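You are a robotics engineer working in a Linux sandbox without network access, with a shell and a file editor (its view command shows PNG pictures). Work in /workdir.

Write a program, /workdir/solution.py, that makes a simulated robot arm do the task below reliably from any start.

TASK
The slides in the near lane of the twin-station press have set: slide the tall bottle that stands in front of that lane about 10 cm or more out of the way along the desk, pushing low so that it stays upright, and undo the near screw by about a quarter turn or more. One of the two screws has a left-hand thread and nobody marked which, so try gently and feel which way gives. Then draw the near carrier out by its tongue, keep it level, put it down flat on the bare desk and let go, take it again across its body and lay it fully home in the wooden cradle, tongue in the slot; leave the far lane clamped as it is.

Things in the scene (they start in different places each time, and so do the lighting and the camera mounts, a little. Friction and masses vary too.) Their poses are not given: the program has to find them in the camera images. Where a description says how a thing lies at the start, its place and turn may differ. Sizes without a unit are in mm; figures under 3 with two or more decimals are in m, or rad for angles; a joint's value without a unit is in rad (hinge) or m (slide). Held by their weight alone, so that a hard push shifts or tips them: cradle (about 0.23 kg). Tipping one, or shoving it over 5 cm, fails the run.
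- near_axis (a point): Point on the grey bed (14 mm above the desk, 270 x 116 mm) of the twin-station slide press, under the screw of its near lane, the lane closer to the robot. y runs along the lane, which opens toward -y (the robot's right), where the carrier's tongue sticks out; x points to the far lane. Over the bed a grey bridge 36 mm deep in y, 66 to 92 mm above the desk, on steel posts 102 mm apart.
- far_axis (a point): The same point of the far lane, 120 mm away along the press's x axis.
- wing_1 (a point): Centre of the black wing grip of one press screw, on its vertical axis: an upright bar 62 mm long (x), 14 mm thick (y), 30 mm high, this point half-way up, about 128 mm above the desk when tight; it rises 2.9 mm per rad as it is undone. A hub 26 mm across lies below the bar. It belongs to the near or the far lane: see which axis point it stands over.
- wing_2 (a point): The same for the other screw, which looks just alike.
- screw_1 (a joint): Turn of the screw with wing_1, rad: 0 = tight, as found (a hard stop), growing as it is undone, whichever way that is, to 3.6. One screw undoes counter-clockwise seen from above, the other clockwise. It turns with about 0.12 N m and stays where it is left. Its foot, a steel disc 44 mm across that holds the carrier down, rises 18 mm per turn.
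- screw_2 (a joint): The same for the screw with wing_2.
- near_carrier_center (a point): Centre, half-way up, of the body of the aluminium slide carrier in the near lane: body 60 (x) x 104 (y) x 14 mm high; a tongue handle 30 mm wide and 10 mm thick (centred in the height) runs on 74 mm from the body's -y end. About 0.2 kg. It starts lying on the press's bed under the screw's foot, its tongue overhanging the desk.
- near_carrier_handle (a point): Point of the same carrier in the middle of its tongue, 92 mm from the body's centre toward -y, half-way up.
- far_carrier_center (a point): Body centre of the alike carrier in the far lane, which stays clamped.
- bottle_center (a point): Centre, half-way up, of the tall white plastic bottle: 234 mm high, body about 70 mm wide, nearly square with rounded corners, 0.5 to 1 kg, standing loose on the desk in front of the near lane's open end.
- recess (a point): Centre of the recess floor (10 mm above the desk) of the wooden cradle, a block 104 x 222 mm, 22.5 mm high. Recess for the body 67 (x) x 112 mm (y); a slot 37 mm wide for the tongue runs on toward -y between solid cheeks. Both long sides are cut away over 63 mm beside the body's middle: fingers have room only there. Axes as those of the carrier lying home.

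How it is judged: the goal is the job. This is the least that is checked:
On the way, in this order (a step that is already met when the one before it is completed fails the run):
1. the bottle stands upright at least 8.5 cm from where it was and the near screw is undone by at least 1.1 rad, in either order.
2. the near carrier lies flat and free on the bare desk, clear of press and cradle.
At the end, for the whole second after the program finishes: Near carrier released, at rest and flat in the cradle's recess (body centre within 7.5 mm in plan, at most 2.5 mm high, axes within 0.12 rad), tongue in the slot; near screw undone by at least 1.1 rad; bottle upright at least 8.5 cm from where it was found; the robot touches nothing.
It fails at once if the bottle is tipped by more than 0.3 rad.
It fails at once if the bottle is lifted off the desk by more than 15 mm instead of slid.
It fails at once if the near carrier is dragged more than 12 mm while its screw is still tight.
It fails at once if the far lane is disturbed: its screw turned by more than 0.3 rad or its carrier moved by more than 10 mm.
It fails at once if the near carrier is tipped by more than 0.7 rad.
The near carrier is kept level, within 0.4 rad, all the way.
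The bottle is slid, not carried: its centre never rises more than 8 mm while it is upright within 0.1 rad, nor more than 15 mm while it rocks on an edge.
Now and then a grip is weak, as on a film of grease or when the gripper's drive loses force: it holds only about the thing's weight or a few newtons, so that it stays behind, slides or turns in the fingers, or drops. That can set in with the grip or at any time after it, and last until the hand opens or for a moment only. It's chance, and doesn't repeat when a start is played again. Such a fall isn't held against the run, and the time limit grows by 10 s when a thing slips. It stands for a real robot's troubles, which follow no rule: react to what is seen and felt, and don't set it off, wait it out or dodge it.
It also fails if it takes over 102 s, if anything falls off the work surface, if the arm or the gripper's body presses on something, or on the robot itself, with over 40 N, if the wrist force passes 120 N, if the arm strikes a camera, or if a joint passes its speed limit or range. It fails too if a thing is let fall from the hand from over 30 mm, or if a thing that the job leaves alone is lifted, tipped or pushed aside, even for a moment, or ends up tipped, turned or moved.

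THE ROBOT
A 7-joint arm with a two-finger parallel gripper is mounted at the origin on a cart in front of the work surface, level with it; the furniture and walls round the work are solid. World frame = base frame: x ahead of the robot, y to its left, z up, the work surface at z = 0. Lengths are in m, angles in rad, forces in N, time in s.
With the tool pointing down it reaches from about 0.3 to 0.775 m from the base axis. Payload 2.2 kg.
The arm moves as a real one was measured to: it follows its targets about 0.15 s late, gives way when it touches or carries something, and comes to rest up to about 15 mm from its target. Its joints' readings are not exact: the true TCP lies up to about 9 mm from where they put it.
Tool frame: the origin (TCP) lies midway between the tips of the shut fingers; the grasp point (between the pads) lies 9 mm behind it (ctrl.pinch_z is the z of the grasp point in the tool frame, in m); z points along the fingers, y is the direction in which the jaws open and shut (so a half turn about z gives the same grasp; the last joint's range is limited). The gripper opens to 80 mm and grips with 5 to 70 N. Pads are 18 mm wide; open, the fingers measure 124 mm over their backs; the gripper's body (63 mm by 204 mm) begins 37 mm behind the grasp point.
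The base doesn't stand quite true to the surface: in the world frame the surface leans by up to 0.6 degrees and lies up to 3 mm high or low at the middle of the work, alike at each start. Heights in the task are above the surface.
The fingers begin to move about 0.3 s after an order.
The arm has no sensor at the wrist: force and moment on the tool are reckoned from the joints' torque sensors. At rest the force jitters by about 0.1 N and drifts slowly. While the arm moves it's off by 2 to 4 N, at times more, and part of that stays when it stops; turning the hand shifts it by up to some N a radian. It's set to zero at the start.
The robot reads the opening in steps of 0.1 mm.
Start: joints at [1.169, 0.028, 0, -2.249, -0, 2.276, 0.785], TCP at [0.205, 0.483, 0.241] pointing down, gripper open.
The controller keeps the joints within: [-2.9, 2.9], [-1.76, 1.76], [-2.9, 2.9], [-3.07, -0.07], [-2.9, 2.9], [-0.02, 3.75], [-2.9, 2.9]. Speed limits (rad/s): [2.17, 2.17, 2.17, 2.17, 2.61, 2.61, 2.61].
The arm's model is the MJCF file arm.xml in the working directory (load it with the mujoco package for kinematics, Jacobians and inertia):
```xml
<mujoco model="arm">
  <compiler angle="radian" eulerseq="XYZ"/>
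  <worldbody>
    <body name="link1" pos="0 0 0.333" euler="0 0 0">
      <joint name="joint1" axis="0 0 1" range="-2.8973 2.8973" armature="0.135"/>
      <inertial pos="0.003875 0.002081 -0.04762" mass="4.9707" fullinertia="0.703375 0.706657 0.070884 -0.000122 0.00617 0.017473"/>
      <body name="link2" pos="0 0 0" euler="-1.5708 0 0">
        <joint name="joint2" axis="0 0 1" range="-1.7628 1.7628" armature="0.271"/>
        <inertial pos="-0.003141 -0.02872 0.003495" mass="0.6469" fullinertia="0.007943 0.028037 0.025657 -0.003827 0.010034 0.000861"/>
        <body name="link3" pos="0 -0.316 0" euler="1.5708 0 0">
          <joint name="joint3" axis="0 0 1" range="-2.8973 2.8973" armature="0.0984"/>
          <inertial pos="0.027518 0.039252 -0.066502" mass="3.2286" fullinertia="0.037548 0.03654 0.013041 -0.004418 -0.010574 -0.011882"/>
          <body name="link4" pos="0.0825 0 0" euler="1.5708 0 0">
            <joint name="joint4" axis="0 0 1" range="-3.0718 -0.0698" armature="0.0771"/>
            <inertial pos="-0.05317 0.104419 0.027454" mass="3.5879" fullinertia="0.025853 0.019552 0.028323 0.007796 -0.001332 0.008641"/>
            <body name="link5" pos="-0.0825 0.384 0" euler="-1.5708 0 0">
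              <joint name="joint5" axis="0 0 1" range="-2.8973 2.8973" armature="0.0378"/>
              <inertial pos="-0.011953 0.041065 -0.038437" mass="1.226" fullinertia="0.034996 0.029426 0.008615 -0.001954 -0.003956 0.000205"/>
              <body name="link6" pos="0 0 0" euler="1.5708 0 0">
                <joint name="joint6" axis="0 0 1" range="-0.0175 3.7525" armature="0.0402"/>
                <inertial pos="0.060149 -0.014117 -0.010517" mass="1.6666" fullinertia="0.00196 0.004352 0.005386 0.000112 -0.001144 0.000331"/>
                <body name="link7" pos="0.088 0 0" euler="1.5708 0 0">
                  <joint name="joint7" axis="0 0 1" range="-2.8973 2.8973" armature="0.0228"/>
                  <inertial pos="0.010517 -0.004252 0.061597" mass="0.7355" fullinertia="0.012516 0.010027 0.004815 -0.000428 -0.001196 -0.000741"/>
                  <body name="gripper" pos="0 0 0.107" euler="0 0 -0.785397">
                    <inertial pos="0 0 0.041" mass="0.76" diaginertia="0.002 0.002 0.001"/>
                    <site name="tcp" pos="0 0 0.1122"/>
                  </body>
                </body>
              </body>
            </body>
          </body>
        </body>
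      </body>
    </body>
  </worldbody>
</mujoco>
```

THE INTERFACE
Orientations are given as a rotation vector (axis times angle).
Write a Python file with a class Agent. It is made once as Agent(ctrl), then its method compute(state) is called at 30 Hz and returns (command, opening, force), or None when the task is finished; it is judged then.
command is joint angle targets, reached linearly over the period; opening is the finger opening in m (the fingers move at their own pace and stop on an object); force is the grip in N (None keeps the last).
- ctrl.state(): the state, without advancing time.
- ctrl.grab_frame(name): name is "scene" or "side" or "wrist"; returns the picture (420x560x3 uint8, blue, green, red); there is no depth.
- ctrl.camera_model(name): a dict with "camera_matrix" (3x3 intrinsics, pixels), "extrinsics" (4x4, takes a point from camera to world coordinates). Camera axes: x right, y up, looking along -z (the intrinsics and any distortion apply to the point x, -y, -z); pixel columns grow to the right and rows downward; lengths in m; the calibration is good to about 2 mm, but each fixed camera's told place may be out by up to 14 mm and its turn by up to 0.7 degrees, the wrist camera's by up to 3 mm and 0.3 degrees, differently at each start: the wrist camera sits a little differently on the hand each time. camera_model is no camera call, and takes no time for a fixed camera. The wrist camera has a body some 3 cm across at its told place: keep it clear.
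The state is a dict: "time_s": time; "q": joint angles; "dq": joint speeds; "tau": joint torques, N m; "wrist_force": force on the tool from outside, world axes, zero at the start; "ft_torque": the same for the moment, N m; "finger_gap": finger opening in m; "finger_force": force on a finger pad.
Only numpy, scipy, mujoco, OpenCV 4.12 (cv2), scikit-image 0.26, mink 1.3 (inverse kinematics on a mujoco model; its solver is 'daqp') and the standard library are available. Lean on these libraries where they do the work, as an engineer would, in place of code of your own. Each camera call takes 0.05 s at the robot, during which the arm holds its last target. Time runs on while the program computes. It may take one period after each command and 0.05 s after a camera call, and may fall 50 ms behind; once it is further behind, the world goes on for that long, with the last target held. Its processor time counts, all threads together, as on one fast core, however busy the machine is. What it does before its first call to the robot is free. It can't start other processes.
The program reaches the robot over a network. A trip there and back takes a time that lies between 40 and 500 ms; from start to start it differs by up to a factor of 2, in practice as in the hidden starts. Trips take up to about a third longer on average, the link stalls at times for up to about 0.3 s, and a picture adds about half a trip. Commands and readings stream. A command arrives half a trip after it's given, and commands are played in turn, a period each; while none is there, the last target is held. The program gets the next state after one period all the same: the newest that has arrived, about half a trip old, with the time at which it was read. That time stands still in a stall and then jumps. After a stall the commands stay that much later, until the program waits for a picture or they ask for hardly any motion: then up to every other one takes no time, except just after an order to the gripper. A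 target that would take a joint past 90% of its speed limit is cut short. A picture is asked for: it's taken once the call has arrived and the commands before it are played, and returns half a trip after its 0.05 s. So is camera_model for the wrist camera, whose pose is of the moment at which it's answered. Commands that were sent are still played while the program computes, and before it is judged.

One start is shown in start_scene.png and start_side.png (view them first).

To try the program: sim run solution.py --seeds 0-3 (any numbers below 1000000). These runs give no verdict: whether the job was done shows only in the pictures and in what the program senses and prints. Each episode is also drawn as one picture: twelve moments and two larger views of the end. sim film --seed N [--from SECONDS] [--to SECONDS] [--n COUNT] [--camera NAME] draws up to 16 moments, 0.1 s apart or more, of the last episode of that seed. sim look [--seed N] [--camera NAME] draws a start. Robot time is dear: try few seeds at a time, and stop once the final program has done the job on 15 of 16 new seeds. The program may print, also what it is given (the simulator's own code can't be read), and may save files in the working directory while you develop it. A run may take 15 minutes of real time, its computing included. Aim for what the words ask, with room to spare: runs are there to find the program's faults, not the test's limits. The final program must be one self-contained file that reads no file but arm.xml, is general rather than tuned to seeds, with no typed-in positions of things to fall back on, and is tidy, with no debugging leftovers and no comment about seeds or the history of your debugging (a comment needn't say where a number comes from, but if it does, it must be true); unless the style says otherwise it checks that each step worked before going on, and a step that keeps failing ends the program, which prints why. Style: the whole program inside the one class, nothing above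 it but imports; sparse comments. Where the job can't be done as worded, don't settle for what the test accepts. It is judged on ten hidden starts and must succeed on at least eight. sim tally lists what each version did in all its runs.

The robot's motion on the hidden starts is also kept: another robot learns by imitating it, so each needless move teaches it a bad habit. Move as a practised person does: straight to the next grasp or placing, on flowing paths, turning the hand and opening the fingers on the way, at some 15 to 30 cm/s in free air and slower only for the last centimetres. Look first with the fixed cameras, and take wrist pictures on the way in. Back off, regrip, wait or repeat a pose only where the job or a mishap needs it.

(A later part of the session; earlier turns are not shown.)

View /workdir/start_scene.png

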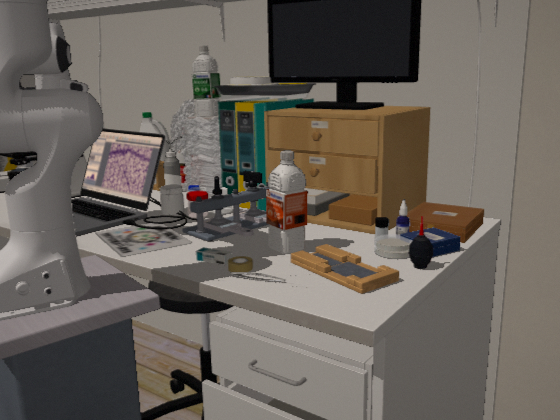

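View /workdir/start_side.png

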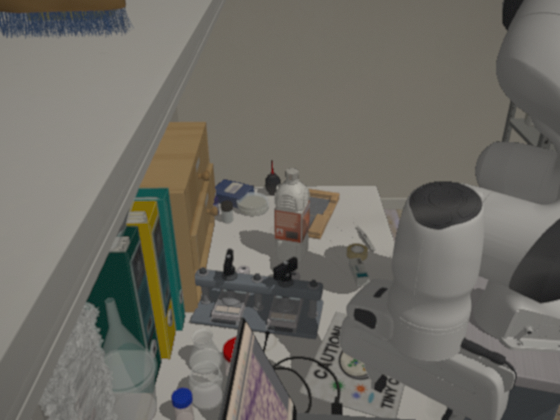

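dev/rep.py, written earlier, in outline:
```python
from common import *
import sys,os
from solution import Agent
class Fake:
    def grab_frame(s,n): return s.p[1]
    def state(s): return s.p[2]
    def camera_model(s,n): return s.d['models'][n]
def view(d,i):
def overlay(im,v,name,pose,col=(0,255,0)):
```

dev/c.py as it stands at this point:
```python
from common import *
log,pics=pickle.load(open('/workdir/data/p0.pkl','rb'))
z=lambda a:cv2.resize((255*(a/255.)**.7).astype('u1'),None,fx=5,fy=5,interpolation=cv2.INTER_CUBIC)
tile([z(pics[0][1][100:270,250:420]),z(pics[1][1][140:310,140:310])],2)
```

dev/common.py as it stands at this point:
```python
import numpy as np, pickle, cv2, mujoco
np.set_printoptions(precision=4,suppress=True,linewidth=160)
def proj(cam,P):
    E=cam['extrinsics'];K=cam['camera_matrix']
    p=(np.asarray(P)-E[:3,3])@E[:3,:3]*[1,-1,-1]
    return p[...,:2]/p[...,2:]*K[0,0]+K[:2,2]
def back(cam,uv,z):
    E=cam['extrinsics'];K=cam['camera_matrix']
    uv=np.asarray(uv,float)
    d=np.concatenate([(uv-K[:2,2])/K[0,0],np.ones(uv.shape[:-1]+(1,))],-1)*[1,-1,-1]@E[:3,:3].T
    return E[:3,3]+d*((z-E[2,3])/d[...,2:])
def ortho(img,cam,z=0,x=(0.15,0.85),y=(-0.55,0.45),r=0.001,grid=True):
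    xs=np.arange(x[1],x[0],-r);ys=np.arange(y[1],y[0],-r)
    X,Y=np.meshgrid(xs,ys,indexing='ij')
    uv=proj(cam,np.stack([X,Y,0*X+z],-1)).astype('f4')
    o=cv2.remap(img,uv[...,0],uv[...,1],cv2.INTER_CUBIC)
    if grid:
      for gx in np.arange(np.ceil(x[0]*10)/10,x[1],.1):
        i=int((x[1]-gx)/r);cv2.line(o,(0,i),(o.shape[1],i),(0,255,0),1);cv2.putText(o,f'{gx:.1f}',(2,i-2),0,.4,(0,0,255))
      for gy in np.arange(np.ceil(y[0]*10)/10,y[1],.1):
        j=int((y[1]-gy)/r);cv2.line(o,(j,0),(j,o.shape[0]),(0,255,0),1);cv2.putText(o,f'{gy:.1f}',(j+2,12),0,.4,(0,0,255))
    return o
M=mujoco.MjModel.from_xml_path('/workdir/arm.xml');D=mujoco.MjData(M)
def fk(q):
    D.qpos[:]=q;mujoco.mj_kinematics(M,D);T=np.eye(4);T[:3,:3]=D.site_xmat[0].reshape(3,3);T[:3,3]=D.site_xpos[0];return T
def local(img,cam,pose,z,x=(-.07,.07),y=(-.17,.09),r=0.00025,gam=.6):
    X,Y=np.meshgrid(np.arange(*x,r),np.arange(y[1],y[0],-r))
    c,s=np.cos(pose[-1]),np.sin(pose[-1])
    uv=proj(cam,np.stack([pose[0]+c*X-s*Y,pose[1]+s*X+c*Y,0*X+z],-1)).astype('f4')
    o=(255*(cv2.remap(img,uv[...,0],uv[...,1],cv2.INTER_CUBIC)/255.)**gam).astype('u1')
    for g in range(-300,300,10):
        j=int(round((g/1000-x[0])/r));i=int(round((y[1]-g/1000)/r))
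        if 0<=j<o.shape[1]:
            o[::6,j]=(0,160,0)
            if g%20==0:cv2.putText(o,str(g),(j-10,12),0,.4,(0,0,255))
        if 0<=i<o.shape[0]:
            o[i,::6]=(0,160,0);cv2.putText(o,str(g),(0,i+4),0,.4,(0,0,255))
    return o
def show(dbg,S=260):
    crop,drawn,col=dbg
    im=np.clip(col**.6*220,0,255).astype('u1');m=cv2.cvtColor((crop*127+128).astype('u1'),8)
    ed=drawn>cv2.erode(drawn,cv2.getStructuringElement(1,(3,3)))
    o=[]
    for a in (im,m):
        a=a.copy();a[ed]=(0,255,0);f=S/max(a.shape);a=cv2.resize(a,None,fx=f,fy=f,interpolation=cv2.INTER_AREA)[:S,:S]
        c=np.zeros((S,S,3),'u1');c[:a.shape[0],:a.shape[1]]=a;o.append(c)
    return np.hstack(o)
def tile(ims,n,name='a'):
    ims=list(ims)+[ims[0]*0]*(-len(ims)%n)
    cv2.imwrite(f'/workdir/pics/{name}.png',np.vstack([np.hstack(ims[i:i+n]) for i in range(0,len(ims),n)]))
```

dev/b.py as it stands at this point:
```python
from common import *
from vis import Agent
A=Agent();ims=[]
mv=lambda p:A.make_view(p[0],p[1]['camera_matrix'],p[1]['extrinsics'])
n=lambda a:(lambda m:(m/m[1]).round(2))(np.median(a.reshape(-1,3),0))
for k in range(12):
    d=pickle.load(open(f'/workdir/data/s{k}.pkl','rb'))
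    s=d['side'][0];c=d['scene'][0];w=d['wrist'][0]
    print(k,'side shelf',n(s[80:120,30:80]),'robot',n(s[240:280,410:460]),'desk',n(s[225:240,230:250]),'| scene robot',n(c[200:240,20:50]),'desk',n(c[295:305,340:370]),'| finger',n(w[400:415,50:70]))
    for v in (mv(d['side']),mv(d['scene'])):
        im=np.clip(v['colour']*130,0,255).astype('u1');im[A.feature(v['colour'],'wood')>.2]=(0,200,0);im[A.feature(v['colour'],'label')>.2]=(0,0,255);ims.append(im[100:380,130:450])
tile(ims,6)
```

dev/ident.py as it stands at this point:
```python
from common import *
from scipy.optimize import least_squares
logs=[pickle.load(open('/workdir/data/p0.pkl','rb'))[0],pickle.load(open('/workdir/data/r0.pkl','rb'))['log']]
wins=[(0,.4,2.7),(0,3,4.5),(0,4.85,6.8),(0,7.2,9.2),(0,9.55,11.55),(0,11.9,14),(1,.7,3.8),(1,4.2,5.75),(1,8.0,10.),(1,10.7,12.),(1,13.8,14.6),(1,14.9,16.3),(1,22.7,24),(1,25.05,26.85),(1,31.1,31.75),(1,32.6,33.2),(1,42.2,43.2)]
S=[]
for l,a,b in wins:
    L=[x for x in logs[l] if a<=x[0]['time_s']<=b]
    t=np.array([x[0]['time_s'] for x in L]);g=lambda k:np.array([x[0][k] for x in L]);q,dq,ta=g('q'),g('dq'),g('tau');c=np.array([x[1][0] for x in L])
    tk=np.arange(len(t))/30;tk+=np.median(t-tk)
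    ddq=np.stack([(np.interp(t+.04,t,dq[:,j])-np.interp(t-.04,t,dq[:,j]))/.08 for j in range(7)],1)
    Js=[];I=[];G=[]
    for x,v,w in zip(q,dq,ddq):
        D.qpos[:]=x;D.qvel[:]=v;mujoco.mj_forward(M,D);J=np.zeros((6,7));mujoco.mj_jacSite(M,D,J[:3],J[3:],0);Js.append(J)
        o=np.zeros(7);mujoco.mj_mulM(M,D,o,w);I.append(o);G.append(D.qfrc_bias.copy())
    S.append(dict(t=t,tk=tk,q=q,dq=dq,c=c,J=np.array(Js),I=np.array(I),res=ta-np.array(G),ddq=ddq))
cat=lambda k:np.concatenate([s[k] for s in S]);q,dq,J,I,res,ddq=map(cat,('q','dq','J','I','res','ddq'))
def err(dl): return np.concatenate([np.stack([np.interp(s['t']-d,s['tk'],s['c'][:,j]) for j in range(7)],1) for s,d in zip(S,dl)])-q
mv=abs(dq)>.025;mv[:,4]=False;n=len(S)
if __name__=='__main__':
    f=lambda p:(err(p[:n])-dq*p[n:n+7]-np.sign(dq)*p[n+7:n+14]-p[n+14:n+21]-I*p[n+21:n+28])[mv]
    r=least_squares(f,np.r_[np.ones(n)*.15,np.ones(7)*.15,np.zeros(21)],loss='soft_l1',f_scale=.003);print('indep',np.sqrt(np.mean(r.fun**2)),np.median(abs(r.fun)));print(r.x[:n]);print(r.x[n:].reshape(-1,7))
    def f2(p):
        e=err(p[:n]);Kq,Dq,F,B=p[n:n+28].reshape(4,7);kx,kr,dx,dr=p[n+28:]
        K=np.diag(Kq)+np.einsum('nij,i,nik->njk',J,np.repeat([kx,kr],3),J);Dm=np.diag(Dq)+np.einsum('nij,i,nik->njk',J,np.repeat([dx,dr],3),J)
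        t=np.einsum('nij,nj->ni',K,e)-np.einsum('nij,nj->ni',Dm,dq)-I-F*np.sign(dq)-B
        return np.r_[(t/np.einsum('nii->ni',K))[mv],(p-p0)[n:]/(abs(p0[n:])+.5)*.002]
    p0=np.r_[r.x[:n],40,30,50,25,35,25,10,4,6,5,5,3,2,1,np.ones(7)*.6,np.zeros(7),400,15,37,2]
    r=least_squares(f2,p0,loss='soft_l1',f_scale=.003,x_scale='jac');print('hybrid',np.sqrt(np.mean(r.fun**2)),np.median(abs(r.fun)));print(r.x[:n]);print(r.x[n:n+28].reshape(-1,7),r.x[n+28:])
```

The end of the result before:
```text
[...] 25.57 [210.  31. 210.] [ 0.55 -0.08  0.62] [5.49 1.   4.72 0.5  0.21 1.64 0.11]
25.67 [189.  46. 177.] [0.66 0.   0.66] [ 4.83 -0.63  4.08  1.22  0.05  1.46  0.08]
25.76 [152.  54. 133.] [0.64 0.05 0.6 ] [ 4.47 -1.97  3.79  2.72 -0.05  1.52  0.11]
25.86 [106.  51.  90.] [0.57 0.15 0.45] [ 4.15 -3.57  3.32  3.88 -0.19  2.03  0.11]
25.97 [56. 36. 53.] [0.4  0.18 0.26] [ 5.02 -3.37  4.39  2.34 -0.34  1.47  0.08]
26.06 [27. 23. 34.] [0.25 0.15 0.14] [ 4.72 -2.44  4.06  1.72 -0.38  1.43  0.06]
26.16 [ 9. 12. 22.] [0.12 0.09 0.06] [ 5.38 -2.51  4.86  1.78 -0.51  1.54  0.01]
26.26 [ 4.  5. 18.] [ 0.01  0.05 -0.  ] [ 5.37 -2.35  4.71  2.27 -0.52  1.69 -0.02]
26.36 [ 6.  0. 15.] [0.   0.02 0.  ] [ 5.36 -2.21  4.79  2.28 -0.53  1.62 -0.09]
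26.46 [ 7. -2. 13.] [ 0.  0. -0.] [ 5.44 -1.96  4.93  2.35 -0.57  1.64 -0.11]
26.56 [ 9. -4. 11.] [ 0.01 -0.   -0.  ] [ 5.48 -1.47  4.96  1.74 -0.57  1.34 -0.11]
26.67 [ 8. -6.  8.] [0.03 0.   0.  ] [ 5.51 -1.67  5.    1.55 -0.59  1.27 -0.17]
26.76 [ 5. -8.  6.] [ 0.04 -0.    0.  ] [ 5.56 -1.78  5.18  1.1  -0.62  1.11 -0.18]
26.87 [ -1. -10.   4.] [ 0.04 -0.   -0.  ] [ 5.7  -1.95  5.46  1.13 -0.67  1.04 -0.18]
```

```bash
cd /workdir; cat > dev/plant.py <<'E'
from common import *
class Plant:
    def __init__(s,p,q,dq=0):
        s.m=mujoco.MjModel.from_xml_path('/workdir/arm.xml');s.m.opt.gravity[:]=0;s.m.opt.timestep=1/240;s.m.opt.integrator=3
        s.Kq,s.Dq,F,s.B=p[:28].reshape(4,7);s.Kx=np.repeat(p[28:30],3);s.Dx=np.repeat(p[30:32],3)
        s.m.dof_frictionloss[:]=abs(F);s.m.dof_damping[:]=abs(s.Dq);s.m.dof_solimp[:,:2]=.999;s.m.dof_solref[:,0]=.01
        s.d=mujoco.MjData(s.m);s.d.qpos[:]=q;s.d.qvel[:]=dq;mujoco.mj_forward(s.m,s.d);s.J=np.zeros((6,7));s.ext=np.zeros(6)
    def step(s,c):
        d,J=s.d,s.J;mujoco.mj_jacSite(s.m,d,J[:3],J[3:],0);e=c-d.qpos
        d.qfrc_applied[:]=s.Kq*e+J.T@(s.Kx*(J@e)-s.Dx*(J@d.qvel)+s.ext)-s.B;mujoco.mj_step(s.m,d)
E
cat > dev/ident2.py <<'E'
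import os;os.environ['OMP_NUM_THREADS']='1'
from ident import *
from plant import Plant
S=[s for i,s in enumerate(S) if i not in (12,)];n=len(S)
p0=np.r_[40,30,50,25,35,25,10,4,6,5,5,3,2,1,.7,.8,.6,.7,.6,.9,.35,np.zeros(7),400,15,37,2]
def one(p,s,dl):
    P=Plant(p,s['q'][0],s['dq'][0]);ts=np.arange(s['t'][0],s['t'][-1]+.01,1/240)
    C=np.stack([np.interp(ts-dl,s['tk'],s['c'][:,j]) for j in range(7)],1);Q=[]
    for c in C: Q.append(P.d.qpos.copy());P.step(c)
    Q=np.array(Q);return (np.stack([np.interp(s['t'],ts,Q[:,j]) for j in range(7)],1)-s['q'])
from scipy.optimize import minimize_scalar
p=p0.copy()
for it in range(3):
    dl=[minimize_scalar(lambda d:abs(one(p,s,d)).mean(),bounds=(.1,.35),method='bounded',options=dict(xatol=.002)).x for s in S]
    print(np.round(dl,3),'\n',np.round([1000*abs(one(p,s,d)).mean() for s,d in zip(S,dl)],1))
    sc=abs(p0)*.3+np.r_[np.zeros(21),np.ones(7)*.3,np.zeros(4)]
    f=lambda x:np.r_[np.concatenate([one(p0+x[:-1]*sc,s,d+x[-1]*.03) for s,d in zip(S,dl)]).ravel(),x*.003]
    def jac(x):
        f0=f(x);return np.stack([(f(x+.03*e)-f0)/.03 for e in np.eye(len(x))],1)
    r=least_squares(f,np.r_[(p-p0)/sc,0],jac,loss='soft_l1',f_scale=.003,max_nfev=8);p=p0+r.x[:-1]*sc
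    print(p[:28].reshape(4,7),p[28:],np.median(abs(r.fun)))
np.save('/workdir/data/plant.npy',p)
E
time python dev/ident2.py
cat > dev/c.py <<'E'
from common import *
ims=[]
for k in range(12):
    d=pickle.load(open(f'/workdir/data/s{k}.pkl','rb'));w=d['wrist'][0];print(d['wrist'][1]['camera_matrix'][:2].ravel(),d['st']['finger_gap'])
    ims.append(cv2.resize((255*(np.hstack([w[320:420,80:180],w[320:420,400:500]])/255.)**.6).astype('u1'),None,fx=3,fy=3,interpolation=cv2.INTER_CUBIC))
tile(ims,3,'b')
from rep import *
d=load(0);o=[]
for i,pose,z in ((7,(.434,-.0025,-.06),.018),(9,(.502,-.358,2.93),.034)):
    p=d['pics'][i];cam=dict(camera_matrix=d['models']['wrist']['camera_matrix'],extrinsics=fk(p[2]['q'])@d['mount']);o.append(local(p[1],cam,pose,z))
p=d['pics'][8];T=fk(p[2]['q']);cam=dict(camera_matrix=d['models']['wrist']['camera_matrix'],extrinsics=T@d['mount'])
o.append(local(p[1],cam,(*(T[:2,3]-.013*T[:2,0]),np.arctan2(T[1,0],T[0,0])+np.pi/2),T[2,3]+.012))
tile(o,3,'a')
E
python dev/c.py
```

View /workdir/pics/a.png

View /workdir/pics/b.png

```text
[0.253 0.207 0.245 0.195 0.21  0.227 0.255 0.202 0.234 0.191 0.227 0.168 0.184 0.279 0.228 0.221] 
 [3.  3.  2.  3.5 3.  2.6 4.4 5.  9.8 3.2 1.4 1.7 4.7 8.3 6.4 3.5]
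[[37.9697 23.9748 33.2933 31.8441 35.316  15.0176  5.1087]
 [ 5.4855  6.3395  5.1035  4.02    3.0196  1.1989  0.8048]
 [ 0.7016  0.7007  0.573   0.7536  0.661   0.8385  0.3139]
 [-0.1419 -0.4033 -0.0882  0.1837 -0.1608  0.0263  0.0511]] [375.7543  10.1637  25.4557   1.2345] 0.0006606427563558247
[0.235 0.193 0.222 0.192 0.193 0.21  0.235 0.186 0.212 0.166 0.196 0.17  0.186 0.237 0.2   0.204] 
 [1.1 1.8 1.3 1.6 1.  1.3 2.1 2.5 6.4 1.3 0.8 0.6 1.5 7.2 5.  3. ]
[[38.5525 22.3615 40.1094 35.3285 35.0411 15.1854  2.371 ]
 [ 5.836   6.1379  5.1212  4.3875  3.0001  1.2714  0.442 ]
 [ 0.7354  0.715   0.629   0.7888  0.6165  0.8293  0.195 ]
 [-0.1344 -0.5321 -0.0909  0.2841 -0.1921  0.0535  0.0401]] [401.4039   7.2213  27.8881   0.8747] 0.0005815304791896431
[0.233 0.194 0.218 0.192 0.193 0.206 0.233 0.184 0.209 0.167 0.195 0.172 0.189 0.233 0.2   0.207] 
 [1.1 1.7 1.1 1.5 0.9 1.1 2.1 2.3 5.9 1.3 0.7 0.6 1.5 7.3 4.9 3.2]
[[38.9862 21.713  42.4532 35.9698 35.0135 15.5432  2.2756]
 [ 5.9559  6.0799  5.28    4.4416  2.9996  1.3076  0.4153]
 [ 0.7496  0.715   0.655   0.8007  0.6031  0.8409  0.1897]
 [-0.1332 -0.5529 -0.0903  0.2969 -0.2127  0.0514  0.0398]] [413.4415   7.0538  28.515    0.8808] 0.0005755690881713571
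[386.7199   0.     278.5752   0.     386.7199 213.1811] 0.080496
[386.7199   0.     278.5752   0.     386.7199 213.1811] 0.080496
[386.7199   0.     278.5752   0.     386.7199 213.1811] 0.080496
[386.7199   0.     278.5752   0.     386.7199 213.1811] 0.080496
[386.7199   0.     278.5752   0.     386.7199 213.1811] 0.080496
[386.7199   0.     278.5752   0.     386.7199 213.1811] 0.080496
[386.7199   0.     278.5752   0.     386.7199 213.1811] 0.080496
[386.7199   0.     278.5752   0.     386.7199 213.1811] 0.080496
[386.7199   0.     278.5752   0.     386.7199 213.1811] 0.080496
[386.7199   0.     278.5752   0.     386.7199 213.1811] 0.080496
[386.7199   0.     278.5752   0.     386.7199 213.1811] 0.080496
[386.7199   0.     278.5752   0.     386.7199 213.1811] 0.080496

real	1m31.378s
user	1m28.058s
sys	0m1.172s
```

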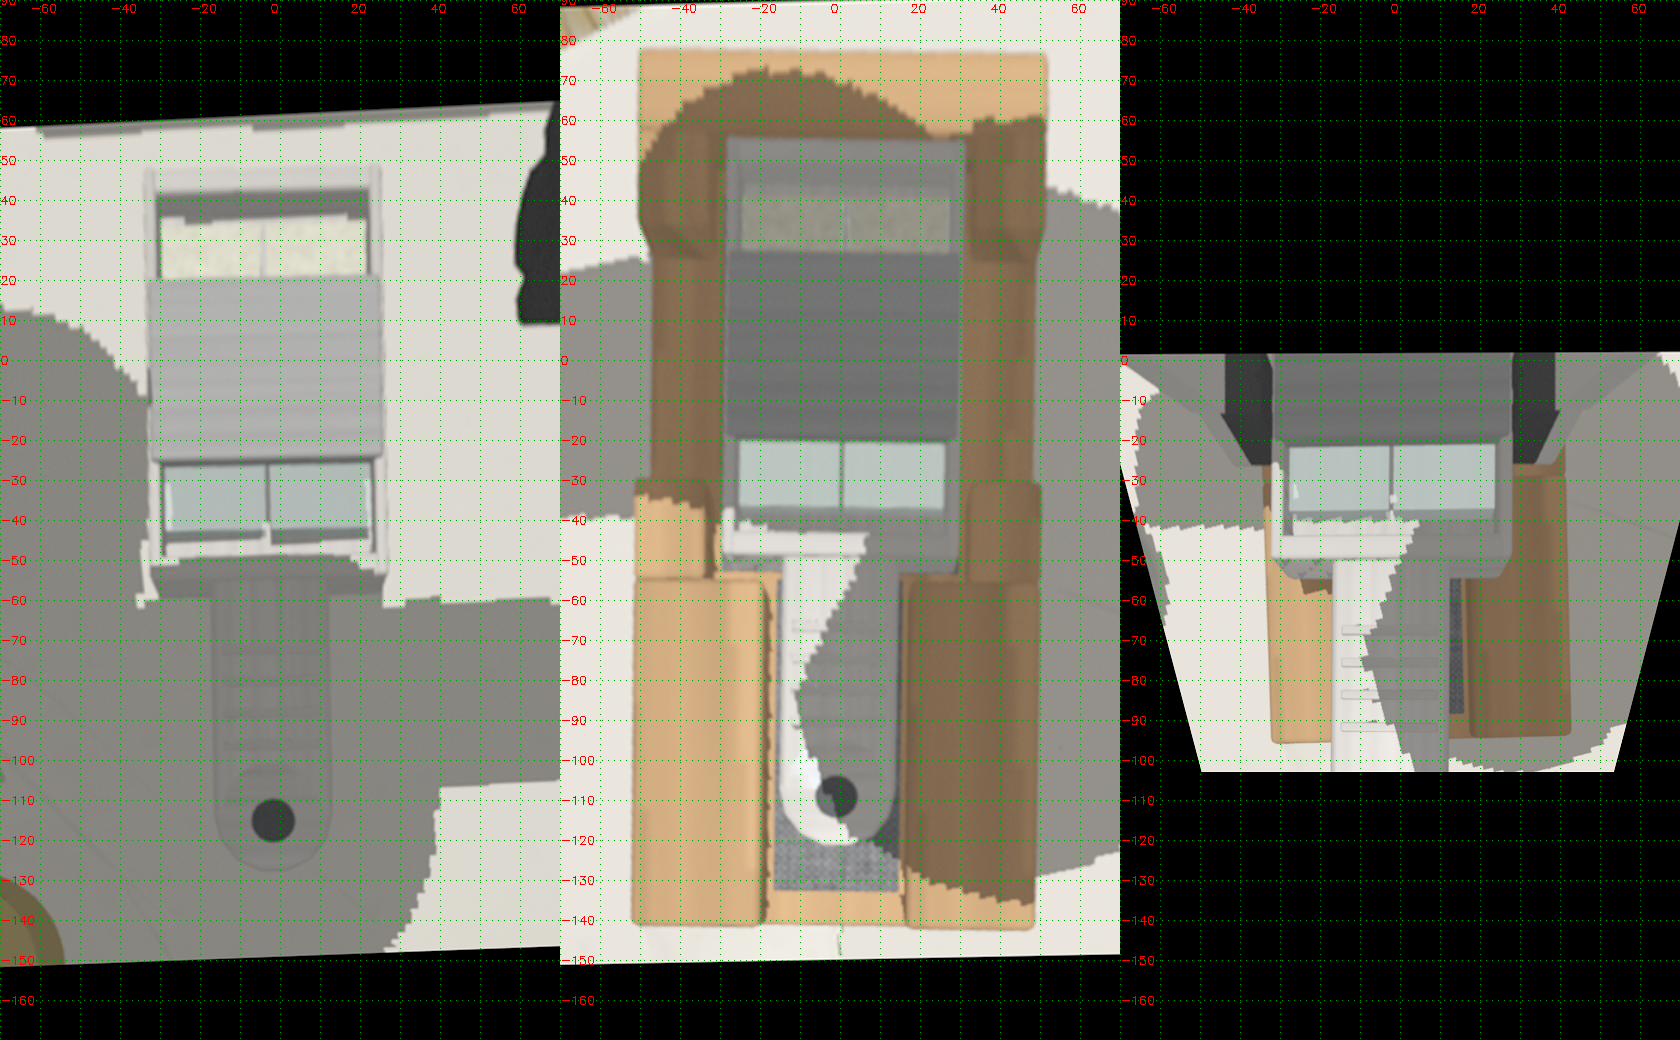

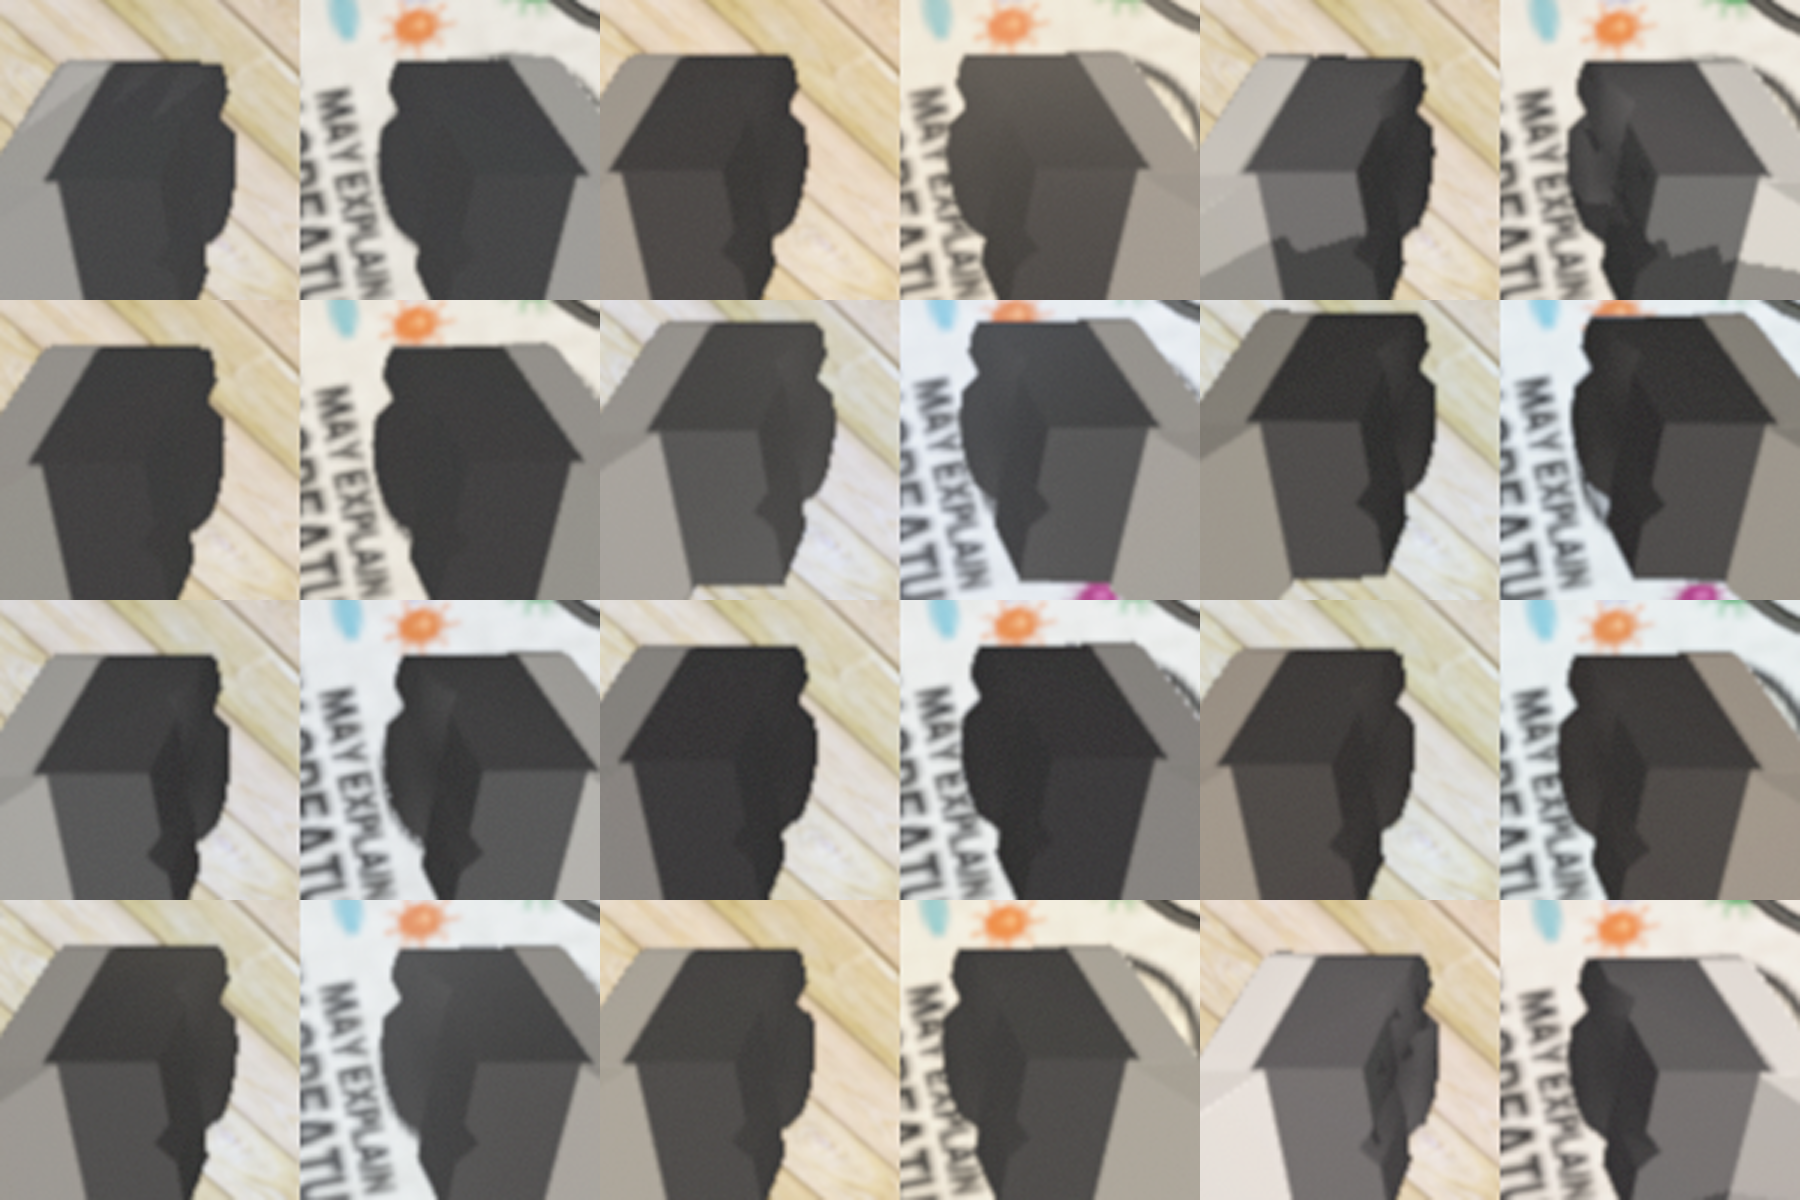

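```bash
cd /workdir; python - <<'E'
import sys;sys.path.insert(0,'/workdir/dev')
from common import *
L=pickle.load(open('/workdir/data/r0.pkl','rb'))['log'];p=np.load('/workdir/data/plant.npy')
last=0
for st,r,pose,h,tr,n in L:
    t=st['time_s']
    if not((27.5<t<31.3 and t-last>.15) or (abs(st['dq']).max()<.02 and t-last>.6 and abs(r[0]-st['q']).max()<.06)): continue
    last=t;D.qpos[:]=st['q'];mujoco.mj_forward(M,D);J=np.zeros((6,7));mujoco.mj_jacSite(M,D,J[:3],J[3:],0)
    K=np.diag(p[:7])+J.T@np.diag(np.repeat(p[28:30],3))@J
    print('%.2f q7 %.1f'%(t,st['q'][6]),'e',((r[0]-st['q'])*1000).round(0),'trim',(tr*1000).round(0),'Ke',(K@(r[0]-st['q'])).round(1),st['dq'][[0,2]].round(2))
E
```

```text
0.68 q7 0.8 e [-1. -3. -0. -5.  0.  5. -4.] trim [-0. -0.  0.  0. -0. -0.  0.] Ke [-0.2 -0.1 -0.1 -0.2 -0.   0.  -0. ] [-0.  0.]
4.25 q7 -2.4 e [-19.  47.   5.   9.  -0.  54. -24.] trim [-3. -1. 18.  8. -0. 20. -0.] Ke [-1.6  1.4 -0.4  0.8  0.   1.1 -0.1] [-0.01  0.  ]
7.68 q7 -2.4 e [ 25. -17. -21.   5.   0. -36.  30.] trim [ 19.   1. -17.   9.   0. -19.  31.] Ke [ 1.  -1.7 -0.7  1.2  0.1 -0.2  0.2] [ 0. -0.]
10.61 q7 -0.5 e [ 10.   5.  -7.  18.  -0. -34.  26.] trim [  6.   6. -15.  17.  -0. -32.  20.] Ke [ 0.4 -0.  -0.3  0.7  0.2 -0.6  0.2] [-0.  0.]
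11.72 q7 -0.4 e [ -8. -19.  10. -22.  -0.  29.  24.] trim [ -0. -11.   5.  -0.  -0. -25.  17.] Ke [-0.1 -1.2  0.6 -0.4  0.2  0.6  0.2] [ 0. -0.]
12.44 q7 -0.4 e [-11. -22.  13. -21.  -0.  19.   9.] trim [ -3. -15.   8.  -7.  -0. -19.  20.] Ke [-0.2 -1.4  0.7 -0.3  0.1  0.4  0.1] [-0. -0.]
13.48 q7 -0.4 e [ -8. -23.  12. -29.  -0.  25.  -5.] trim [ -3. -15.   8.  -7.  -0. -19.  20.] Ke [ 0.2 -0.8  1.  -1.4 -0.   0.2 -0.1] [0. 0.]
15.01 q7 -0.4 e [-14.   9.  12.   9.  -0. -13. -22.] trim [-16. -17.  11. -14.  -0.  -9. -14.] Ke [-0.6  0.6  0.4 -0.1 -0.2 -0.4 -0.2] [-0.  0.]
16.21 q7 -0.4 e [ -2.  -8.  -0.  -7.  -0.  22. -12.] trim [ -3. -11.   4.   4.  -0.  -5. -12.] Ke [-0.2 -1.2 -0.1  1.  -0.1  0.9 -0.1] [-0. -0.]
16.82 q7 -0.4 e [ -2.  -2.  -2.   1.  -0.  17. -24.] trim [ -3. -11.   4.   4.  -0.  -5. -12.] Ke [-0.3 -1.1 -0.3  1.5 -0.2  0.9 -0.2] [-0. -0.]
19.80 q7 -2.1 e [  5. -10.  -5.   7.  -0. -12.   0.] trim [ -3. -11.   4.   4.  -0.  -5. -12.] Ke [ 0.2 -1.7 -0.2  1.8 -0.   0.3 -0. ] [ 0. -0.]
25.06 q7 2.4 e [  6.   5.  -6. -17.  -1.  51.  28.] trim [ -2.  -4.   0. -12.  -1.  34.  21.] Ke [ 0.1  0.6 -0.4 -0.8  0.1  1.   0.3] [-0. -0.]
26.46 q7 2.5 e [ 22.   7. -16.  -2.  -1.  13.  18.] trim [ 22.   2. -18.   4.  -1.  23.  20.] Ke [ 1.1  0.8 -0.4 -0.6  0.   0.   0.1] [ 0.02 -0.01]
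27.13 q7 2.5 e [  8. -12.  -7. -11.  -1.  -2.  11.] trim [ 13.  -1. -10.  -8.  -1.   8.  13.] Ke [ 0.2 -0.3 -0.4 -0.9  0.  -0.2  0.1] [-0.  0.]
27.52 q7 2.5 e [  6. -14.  -5. -11.  -1.  -5.   9.] trim [11. -4. -8. -9. -1.  5. 11.] Ke [ 0.1 -0.6 -0.3 -0.6  0.  -0.2  0.1] [ 0. -0.]
27.69 q7 2.5 e [ 7. -5. -5. -9. -1.  3. 10.] trim [11. -5. -8. -9. -1.  5. 11.] Ke [ 0.3  0.3 -0.2 -1.   0.  -0.2  0.1] [-0. -0.]
27.86 q7 2.5 e [-14. -10.  -3. -13.  -1.   1. -10.] trim [  8.  -9.  -6. -11.  -1.   1.   9.] Ke [-2.1  0.1 -2.  -1.4  0.1 -0.3  0. ] [ 0. -0.]
28.02 q7 2.5 e [-54. -12.  -1. -17.  -1.   2. -49.] trim [  6.  -9.  -4. -10.  -1.  -0.   8.] Ke [-6.8  0.2 -5.6 -1.7  0.4 -0.4 -0.1] [-0. -0.]
28.19 q7 2.5 e [-97. -14.   5. -17.  -1.   1. -98.] trim [ 5. -9. -1. -9. -1. -2.  6.] Ke [-11.3  -0.   -8.8  -1.6   0.6  -0.4  -0.3] [-0.12 -0.02]
28.37 q7 2.4 e [-107.  -16.   13.  -15.   -1.    0. -114.] trim [  5. -10.   2. -10.  -1.  -1.   5.] Ke [-11.6  -0.4  -8.5  -1.2   0.5  -0.2  -0.4] [-0.31 -0.01]
28.68 q7 2.3 e [-130.  -21.   21.  -19.   -1.    3. -138.] trim [  5. -15.  10. -15.  -1.   2.   3.] Ke [-13.6  -0.9  -9.4  -1.    0.6  -0.1  -0.5] [-0.16 -0.  ]
28.85 q7 2.3 e [-158.  -25.   23.  -23.   -1.    6. -165.] trim [  4. -18.  14. -17.  -1.   4.   2.] Ke [-16.7  -1.1 -11.8  -1.1   0.8   0.   -0.6] [0. 0.]
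29.03 q7 2.3 e [-147.  -28.   27.  -25.   -1.    8. -148.] trim [  3. -21.  18. -19.  -1.   6.   0.] Ke [-15.   -1.4 -10.1  -1.1   0.7   0.1  -0.5] [-0.37 -0.  ]
29.23 q7 2.2 e [-71. -26.  28. -24.  -1.  10. -73.] trim [  2. -22.  19. -20.  -1.   6.  -1.] Ke [-5.6 -1.4 -2.3 -0.9  0.1  0.2 -0.4] [-0.33 -0.  ]
29.39 q7 2.2 e [-36. -16.  26. -18.  -1.  17. -36.] trim [  2. -22.  19. -20.  -1.   6.  -1.] Ke [-1.6 -1.1  0.8 -0.5 -0.2  0.4 -0.3] [-0.12  0.04]
29.57 q7 2.2 e [-23.  -1.  20. -13.  -1.  28. -21.] trim [  2. -22.  19. -20.  -1.   6.  -1.] Ke [-0.6  0.   1.2 -0.7 -0.2  0.4 -0.2] [-0.05  0.03]
29.73 q7 2.2 e [-20.  16.  18.  -8.  -1.  40. -18.] trim [  2. -22.  19. -20.  -1.   6.  -1.] Ke [-0.6  1.3  1.  -0.9 -0.1  0.5 -0.2] [0.   0.01]
29.89 q7 2.2 e [-20.  33.  17.   0.  -1.  51. -18.] trim [  2. -22.  19. -20.  -1.   6.  -1.] Ke [-0.7  2.4  0.9 -0.7 -0.1  0.6 -0.1] [ 0. -0.]
30.06 q7 2.2 e [-20.  45.  17.   6.  -1.  61. -18.] trim [  2. -22.  19. -20.  -1.   6.  -1.] Ke [-0.7  2.8  0.9 -0.3 -0.1  0.9 -0.1] [-0.  0.]
30.36 q7 2.2 e [-10.  16.  17.  -6.  -1.  43. -10.] trim [  2. -22.  19. -20.  -1.   6.  -1.] Ke [ 0.6  1.   1.9 -0.4 -0.2  0.7 -0.1] [-0. -0.]
30.52 q7 2.2 e [  4. -22.  17. -25.  -1.  19.   1.] trim [  2. -22.  19. -20.  -1.   6.  -1.] Ke [ 2.3 -1.2  3.3 -1.  -0.4  0.3 -0.1] [0. 0.]
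30.69 q7 2.2 e [  4. -22.  17. -24.  -1.  16.   1.] trim [  2. -22.  19. -20.  -1.   6.  -1.] Ke [ 2.3 -1.2  3.2 -1.  -0.4  0.3 -0.1] [-0.  0.]
30.86 q7 2.2 e [  4. -21.  16. -22.  -1.  16.   1.] trim [  2. -22.  19. -20.  -1.   6.  -1.] Ke [ 2.2 -1.2  3.1 -0.7 -0.4  0.3 -0.1] [0.   0.05]
31.07 q7 2.2 e [  8. -49.  -1. -27.  -1.  -4.   9.] trim [  2. -20.  16. -19.  -1.   8.   0.] Ke [ 0.9 -3.9  0.7  0.5 -0.1  0.6  0. ] [0.01 0.  ]
31.23 q7 2.2 e [  41. -171.   -6.  -57.   -1.  -90.   46.] trim [  1. -19.  10. -17.  -1.  12.   2.] Ke [  4.1 -13.9   2.8   3.9  -0.3   0.9   0.2] [0. 0.]
32.50 q7 2.3 e [ 17.   3. -10.   5.  -1. -16.  36.] trim [  3. -15. -15. -20.  -1.  -1.  16.] Ke [ 1.   0.5 -0.  -0.4  0.1 -0.5  0.3] [-0. -0.]
34.43 q7 2.4 e [-18.   5.  17.  -9.  -1.  33.  22.] trim [-14.   9.  12.  -4.  -1.  19.  25.] Ke [-0.6  0.2  0.9 -0.2  0.1  0.7  0.2] [-0. -0.]
38.16 q7 -1.1 e [-18.   2.  13.  22.  -1. -38. -24.] trim [-15.  -7.  14.   2.  -1. -30.  13.] Ke [-1.2 -1.   0.   1.6 -0.2 -0.4 -0.2] [-0.01 -0.  ]
39.17 q7 -1.2 e [  7.  -3.  -5.  20.  -2. -34. -22.] trim [  1.   1.   4.  22.  -2. -38. -11.] Ke [ 0.6 -1.9  0.   2.2 -0.2 -0.1 -0.2] [0.01 0.  ]
39.78 q7 -1.2 e [ 16. -11. -19.   4.  -2. -23. -15.] trim [ 11.  -8. -10.  11.  -2. -28. -17.] Ke [ 0.  -1.8 -1.6  1.1 -0.3 -0.2 -0.2] [ 0. -0.]
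40.40 q7 -1.2 e [ 19.  -9. -19.  -0.  -2. -13.  -8.] trim [ 16. -12. -17.   5.  -2. -23. -13.] Ke [ 0.6 -1.2 -1.1  0.5 -0.2 -0.1 -0.1] [ 0.01 -0.02]
41.50 q7 -1.2 e [ 17.  17. -17.  13.  -2.  22.  -8.] trim [ 16. -12. -17.   5.  -2. -23. -13.] Ke [ 0.5  0.6 -1.   1.2 -0.2  0.8 -0.1] [ 0.   -0.01]
42.13 q7 -1.2 e [ 16. -19. -16. -17.  -2.   9. -12.] trim [ 16. -12. -17.   4.  -2. -22. -12.] Ke [ 0.5 -2.1 -0.9  0.3 -0.2  0.4 -0.1] [ 0. -0.]
```

```bash
cd /workdir; python - <<'E'
import sys;sys.path.insert(0,'/workdir/dev')
from common import *
L=pickle.load(open('/workdir/data/r0.pkl','rb'))['log']
for i,(st,r,pose,h,tr,n) in enumerate(L):
    t=st['time_s']
    if 12.3<t<13.8 or (16.6<t<17.8 and i%2==0) or (9<t<12.3 or 13.8<t<22) and i%10==0:
        print('%.2f yaw %.4f e7 %.3f t7 %.2f mz %.2f gap %.1f'%(t,h[3],r[0][6]-st['q'][6],st['tau'][6],st['ft_torque'][2],st['finger_gap']*1e3))
E
```

```text
9.25 yaw 2.1866 e7 0.605 t7 0.40 mz -0.04 gap 55.0
9.57 yaw 1.7718 e7 0.328 t7 0.39 mz 0.04 gap 55.0
9.91 yaw 1.5423 e7 0.052 t7 0.43 mz 0.07 gap 55.0
10.72 yaw 1.5051 e7 0.038 t7 0.51 mz 0.05 gap 55.0
11.08 yaw 1.4957 e7 0.069 t7 0.54 mz 0.05 gap 55.0
11.39 yaw 1.4683 e7 0.043 t7 0.48 mz -0.00 gap 55.0
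11.74 yaw 1.4546 e7 0.025 t7 0.50 mz -0.01 gap 55.0
12.07 yaw 1.4546 e7 0.027 t7 0.49 mz -0.01 gap 36.0
12.31 yaw 1.4530 e7 0.025 t7 0.44 mz -0.06 gap 14.0
12.34 yaw 1.4525 e7 0.025 t7 0.40 mz -0.06 gap 14.0
12.38 yaw 1.4520 e7 0.024 t7 0.41 mz -0.04 gap 14.0
12.41 yaw 1.4520 e7 0.024 t7 0.47 mz -0.05 gap 14.0
12.44 yaw 1.4519 e7 0.009 t7 0.47 mz -0.05 gap 14.0
12.47 yaw 1.4519 e7 0.001 t7 0.47 mz -0.06 gap 14.0
12.52 yaw 1.4519 e7 -0.007 t7 0.46 mz -0.05 gap 14.0
12.54 yaw 1.4519 e7 -0.015 t7 0.45 mz -0.05 gap 14.0
12.57 yaw 1.4518 e7 -0.023 t7 0.43 mz -0.05 gap 14.0
12.62 yaw 1.4519 e7 -0.031 t7 0.48 mz -0.04 gap 14.0
12.64 yaw 1.4519 e7 -0.039 t7 0.48 mz -0.05 gap 14.0
12.68 yaw 1.4517 e7 -0.043 t7 0.19 mz -0.05 gap 14.0
12.70 yaw 1.4520 e7 0.025 t7 -0.02 mz -0.05 gap 14.0
12.73 yaw 1.4521 e7 0.033 t7 -0.23 mz -0.06 gap 14.0
12.78 yaw 1.4520 e7 0.041 t7 -0.47 mz -0.06 gap 14.0
12.81 yaw 1.4524 e7 0.049 t7 -0.61 mz -0.08 gap 14.0
12.85 yaw 1.4545 e7 0.059 t7 -0.66 mz -0.10 gap 14.0
12.87 yaw 1.4560 e7 0.069 t7 -0.60 mz -0.11 gap 14.0
12.92 yaw 1.4620 e7 0.077 t7 -0.60 mz -0.10 gap 14.0
12.94 yaw 1.4628 e7 0.078 t7 0.35 mz -0.10 gap 14.0
12.98 yaw 1.4590 e7 0.077 t7 0.51 mz 0.01 gap 14.0
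13.00 yaw 1.4569 e7 0.077 t7 0.55 mz 0.05 gap 14.0
13.04 yaw 1.4516 e7 0.077 t7 0.68 mz 0.17 gap 14.0
13.08 yaw 1.4459 e7 0.080 t7 0.73 mz 0.21 gap 14.0
13.12 yaw 1.4410 e7 0.083 t7 0.78 mz 0.26 gap 14.0
13.14 yaw 1.4373 e7 0.087 t7 0.81 mz 0.32 gap 14.0
13.18 yaw 1.4337 e7 0.091 t7 0.79 mz 0.35 gap 14.0
13.22 yaw 1.4307 e7 0.083 t7 0.92 mz 0.41 gap 14.0
13.24 yaw 1.4291 e7 0.069 t7 0.92 mz 0.43 gap 14.0
13.27 yaw 1.4277 e7 0.051 t7 0.92 mz 0.47 gap 14.0
13.31 yaw 1.4247 e7 0.031 t7 1.05 mz 0.52 gap 14.0
13.33 yaw 1.4221 e7 0.016 t7 1.05 mz 0.56 gap 14.0
13.38 yaw 1.4157 e7 0.004 t7 1.10 mz 0.63 gap 14.0
13.41 yaw 1.4121 e7 0.001 t7 1.17 mz 0.66 gap 14.0
13.44 yaw 1.4077 e7 -0.004 t7 1.15 mz 0.69 gap 14.0
13.48 yaw 1.4062 e7 -0.005 t7 1.06 mz 0.74 gap 14.0
13.50 yaw 1.4062 e7 -0.005 t7 0.81 mz 0.74 gap 14.0
13.54 yaw 1.4064 e7 -0.005 t7 0.31 mz 0.72 gap 14.0
13.58 yaw 1.4078 e7 -0.004 t7 0.10 mz 0.66 gap 14.0
13.61 yaw 1.4101 e7 -0.002 t7 0.13 mz 0.60 gap 14.0
13.64 yaw 1.4127 e7 0.001 t7 0.12 mz 0.55 gap 14.0
13.68 yaw 1.4133 e7 0.001 t7 -0.06 mz 0.03 gap 15.2
13.71 yaw 1.4135 e7 0.001 t7 -0.08 mz 0.03 gap 17.5
13.72 yaw 1.4137 e7 0.001 t7 -0.09 mz 0.01 gap 18.7
13.78 yaw 1.4147 e7 0.001 t7 -0.04 mz 0.01 gap 23.3
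14.07 yaw 1.4163 e7 -0.010 t7 -0.07 mz -0.01 gap 52.3
14.39 yaw 1.4156 e7 -0.023 t7 -0.30 mz 0.06 gap 55.0
14.97 yaw 1.4208 e7 -0.022 t7 -0.48 mz 0.02 gap 55.0
15.32 yaw 1.4258 e7 -0.031 t7 -0.47 mz 0.04 gap 55.0
15.64 yaw 1.4428 e7 -0.024 t7 -0.57 mz -0.04 gap 55.0
15.98 yaw 1.4520 e7 -0.013 t7 -0.54 mz -0.06 gap 55.0
16.32 yaw 1.4520 e7 -0.012 t7 -0.36 mz -0.02 gap 44.2
16.65 yaw 1.4541 e7 -0.012 t7 -0.34 mz 0.01 gap 13.8
16.71 yaw 1.4541 e7 -0.012 t7 -0.37 mz 0.01 gap 13.8
16.77 yaw 1.4541 e7 -0.012 t7 -0.40 mz 0.02 gap 13.8
16.85 yaw 1.4541 e7 -0.032 t7 -0.35 mz 0.03 gap 13.8
16.91 yaw 1.4541 e7 -0.048 t7 -0.38 mz 0.03 gap 13.8
16.98 yaw 1.4541 e7 -0.064 t7 -0.35 mz 0.03 gap 13.8
17.04 yaw 1.4543 e7 -0.076 t7 -0.56 mz 0.01 gap 13.8
17.11 yaw 1.4585 e7 -0.080 t7 -0.63 mz -0.10 gap 13.8
17.18 yaw 1.4673 e7 -0.088 t7 -0.64 mz -0.11 gap 13.8
17.25 yaw 1.4806 e7 -0.090 t7 -0.61 mz -0.11 gap 13.8
17.31 yaw 1.4915 e7 -0.095 t7 -0.59 mz -0.10 gap 13.8
17.38 yaw 1.5023 e7 -0.101 t7 -0.61 mz -0.09 gap 13.8
17.45 yaw 1.5164 e7 -0.102 t7 -0.55 mz -0.04 gap 13.8
17.52 yaw 1.5308 e7 -0.104 t7 -0.54 mz -0.02 gap 13.8
17.57 yaw 1.5418 e7 -0.109 t7 -0.53 mz -0.04 gap 13.8
17.65 yaw 1.5612 e7 -0.099 t7 -0.53 mz -0.01 gap 13.8
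17.72 yaw 1.5768 e7 -0.097 t7 -0.56 mz -0.06 gap 13.8
17.77 yaw 1.5906 e7 -0.110 t7 -0.58 mz -0.08 gap 13.8
17.97 yaw 1.6319 e7 -0.212 t7 -0.63 mz -0.12 gap 13.8
18.30 yaw 1.8046 e7 -0.425 t7 -0.62 mz -0.11 gap 13.8
18.64 yaw 2.1818 e7 -0.491 t7 -0.64 mz -0.22 gap 13.8
18.98 yaw 2.6187 e7 -0.413 t7 -0.63 mz -0.22 gap 13.8
19.31 yaw 2.9798 e7 -0.185 t7 -0.77 mz -0.37 gap 13.8
19.65 yaw 3.1283 e7 -0.030 t7 -0.80 mz -0.34 gap 13.8
19.98 yaw 3.1369 e7 0.001 t7 -0.29 mz -0.32 gap 13.8
20.32 yaw 3.1379 e7 0.004 t7 -0.21 mz -0.17 gap 37.0
20.64 yaw 3.1379 e7 0.040 t7 -0.06 mz -0.14 gap 54.9
20.98 yaw 3.1128 e7 0.244 t7 0.37 mz -0.21 gap 60.0
21.31 yaw 2.8965 e7 0.432 t7 0.26 mz -0.21 gap 60.0
21.64 yaw 2.4990 e7 0.573 t7 0.41 mz -0.09 gap 60.0
21.98 yaw 1.9582 e7 0.668 t7 0.38 mz -0.03 gap 60.0
```

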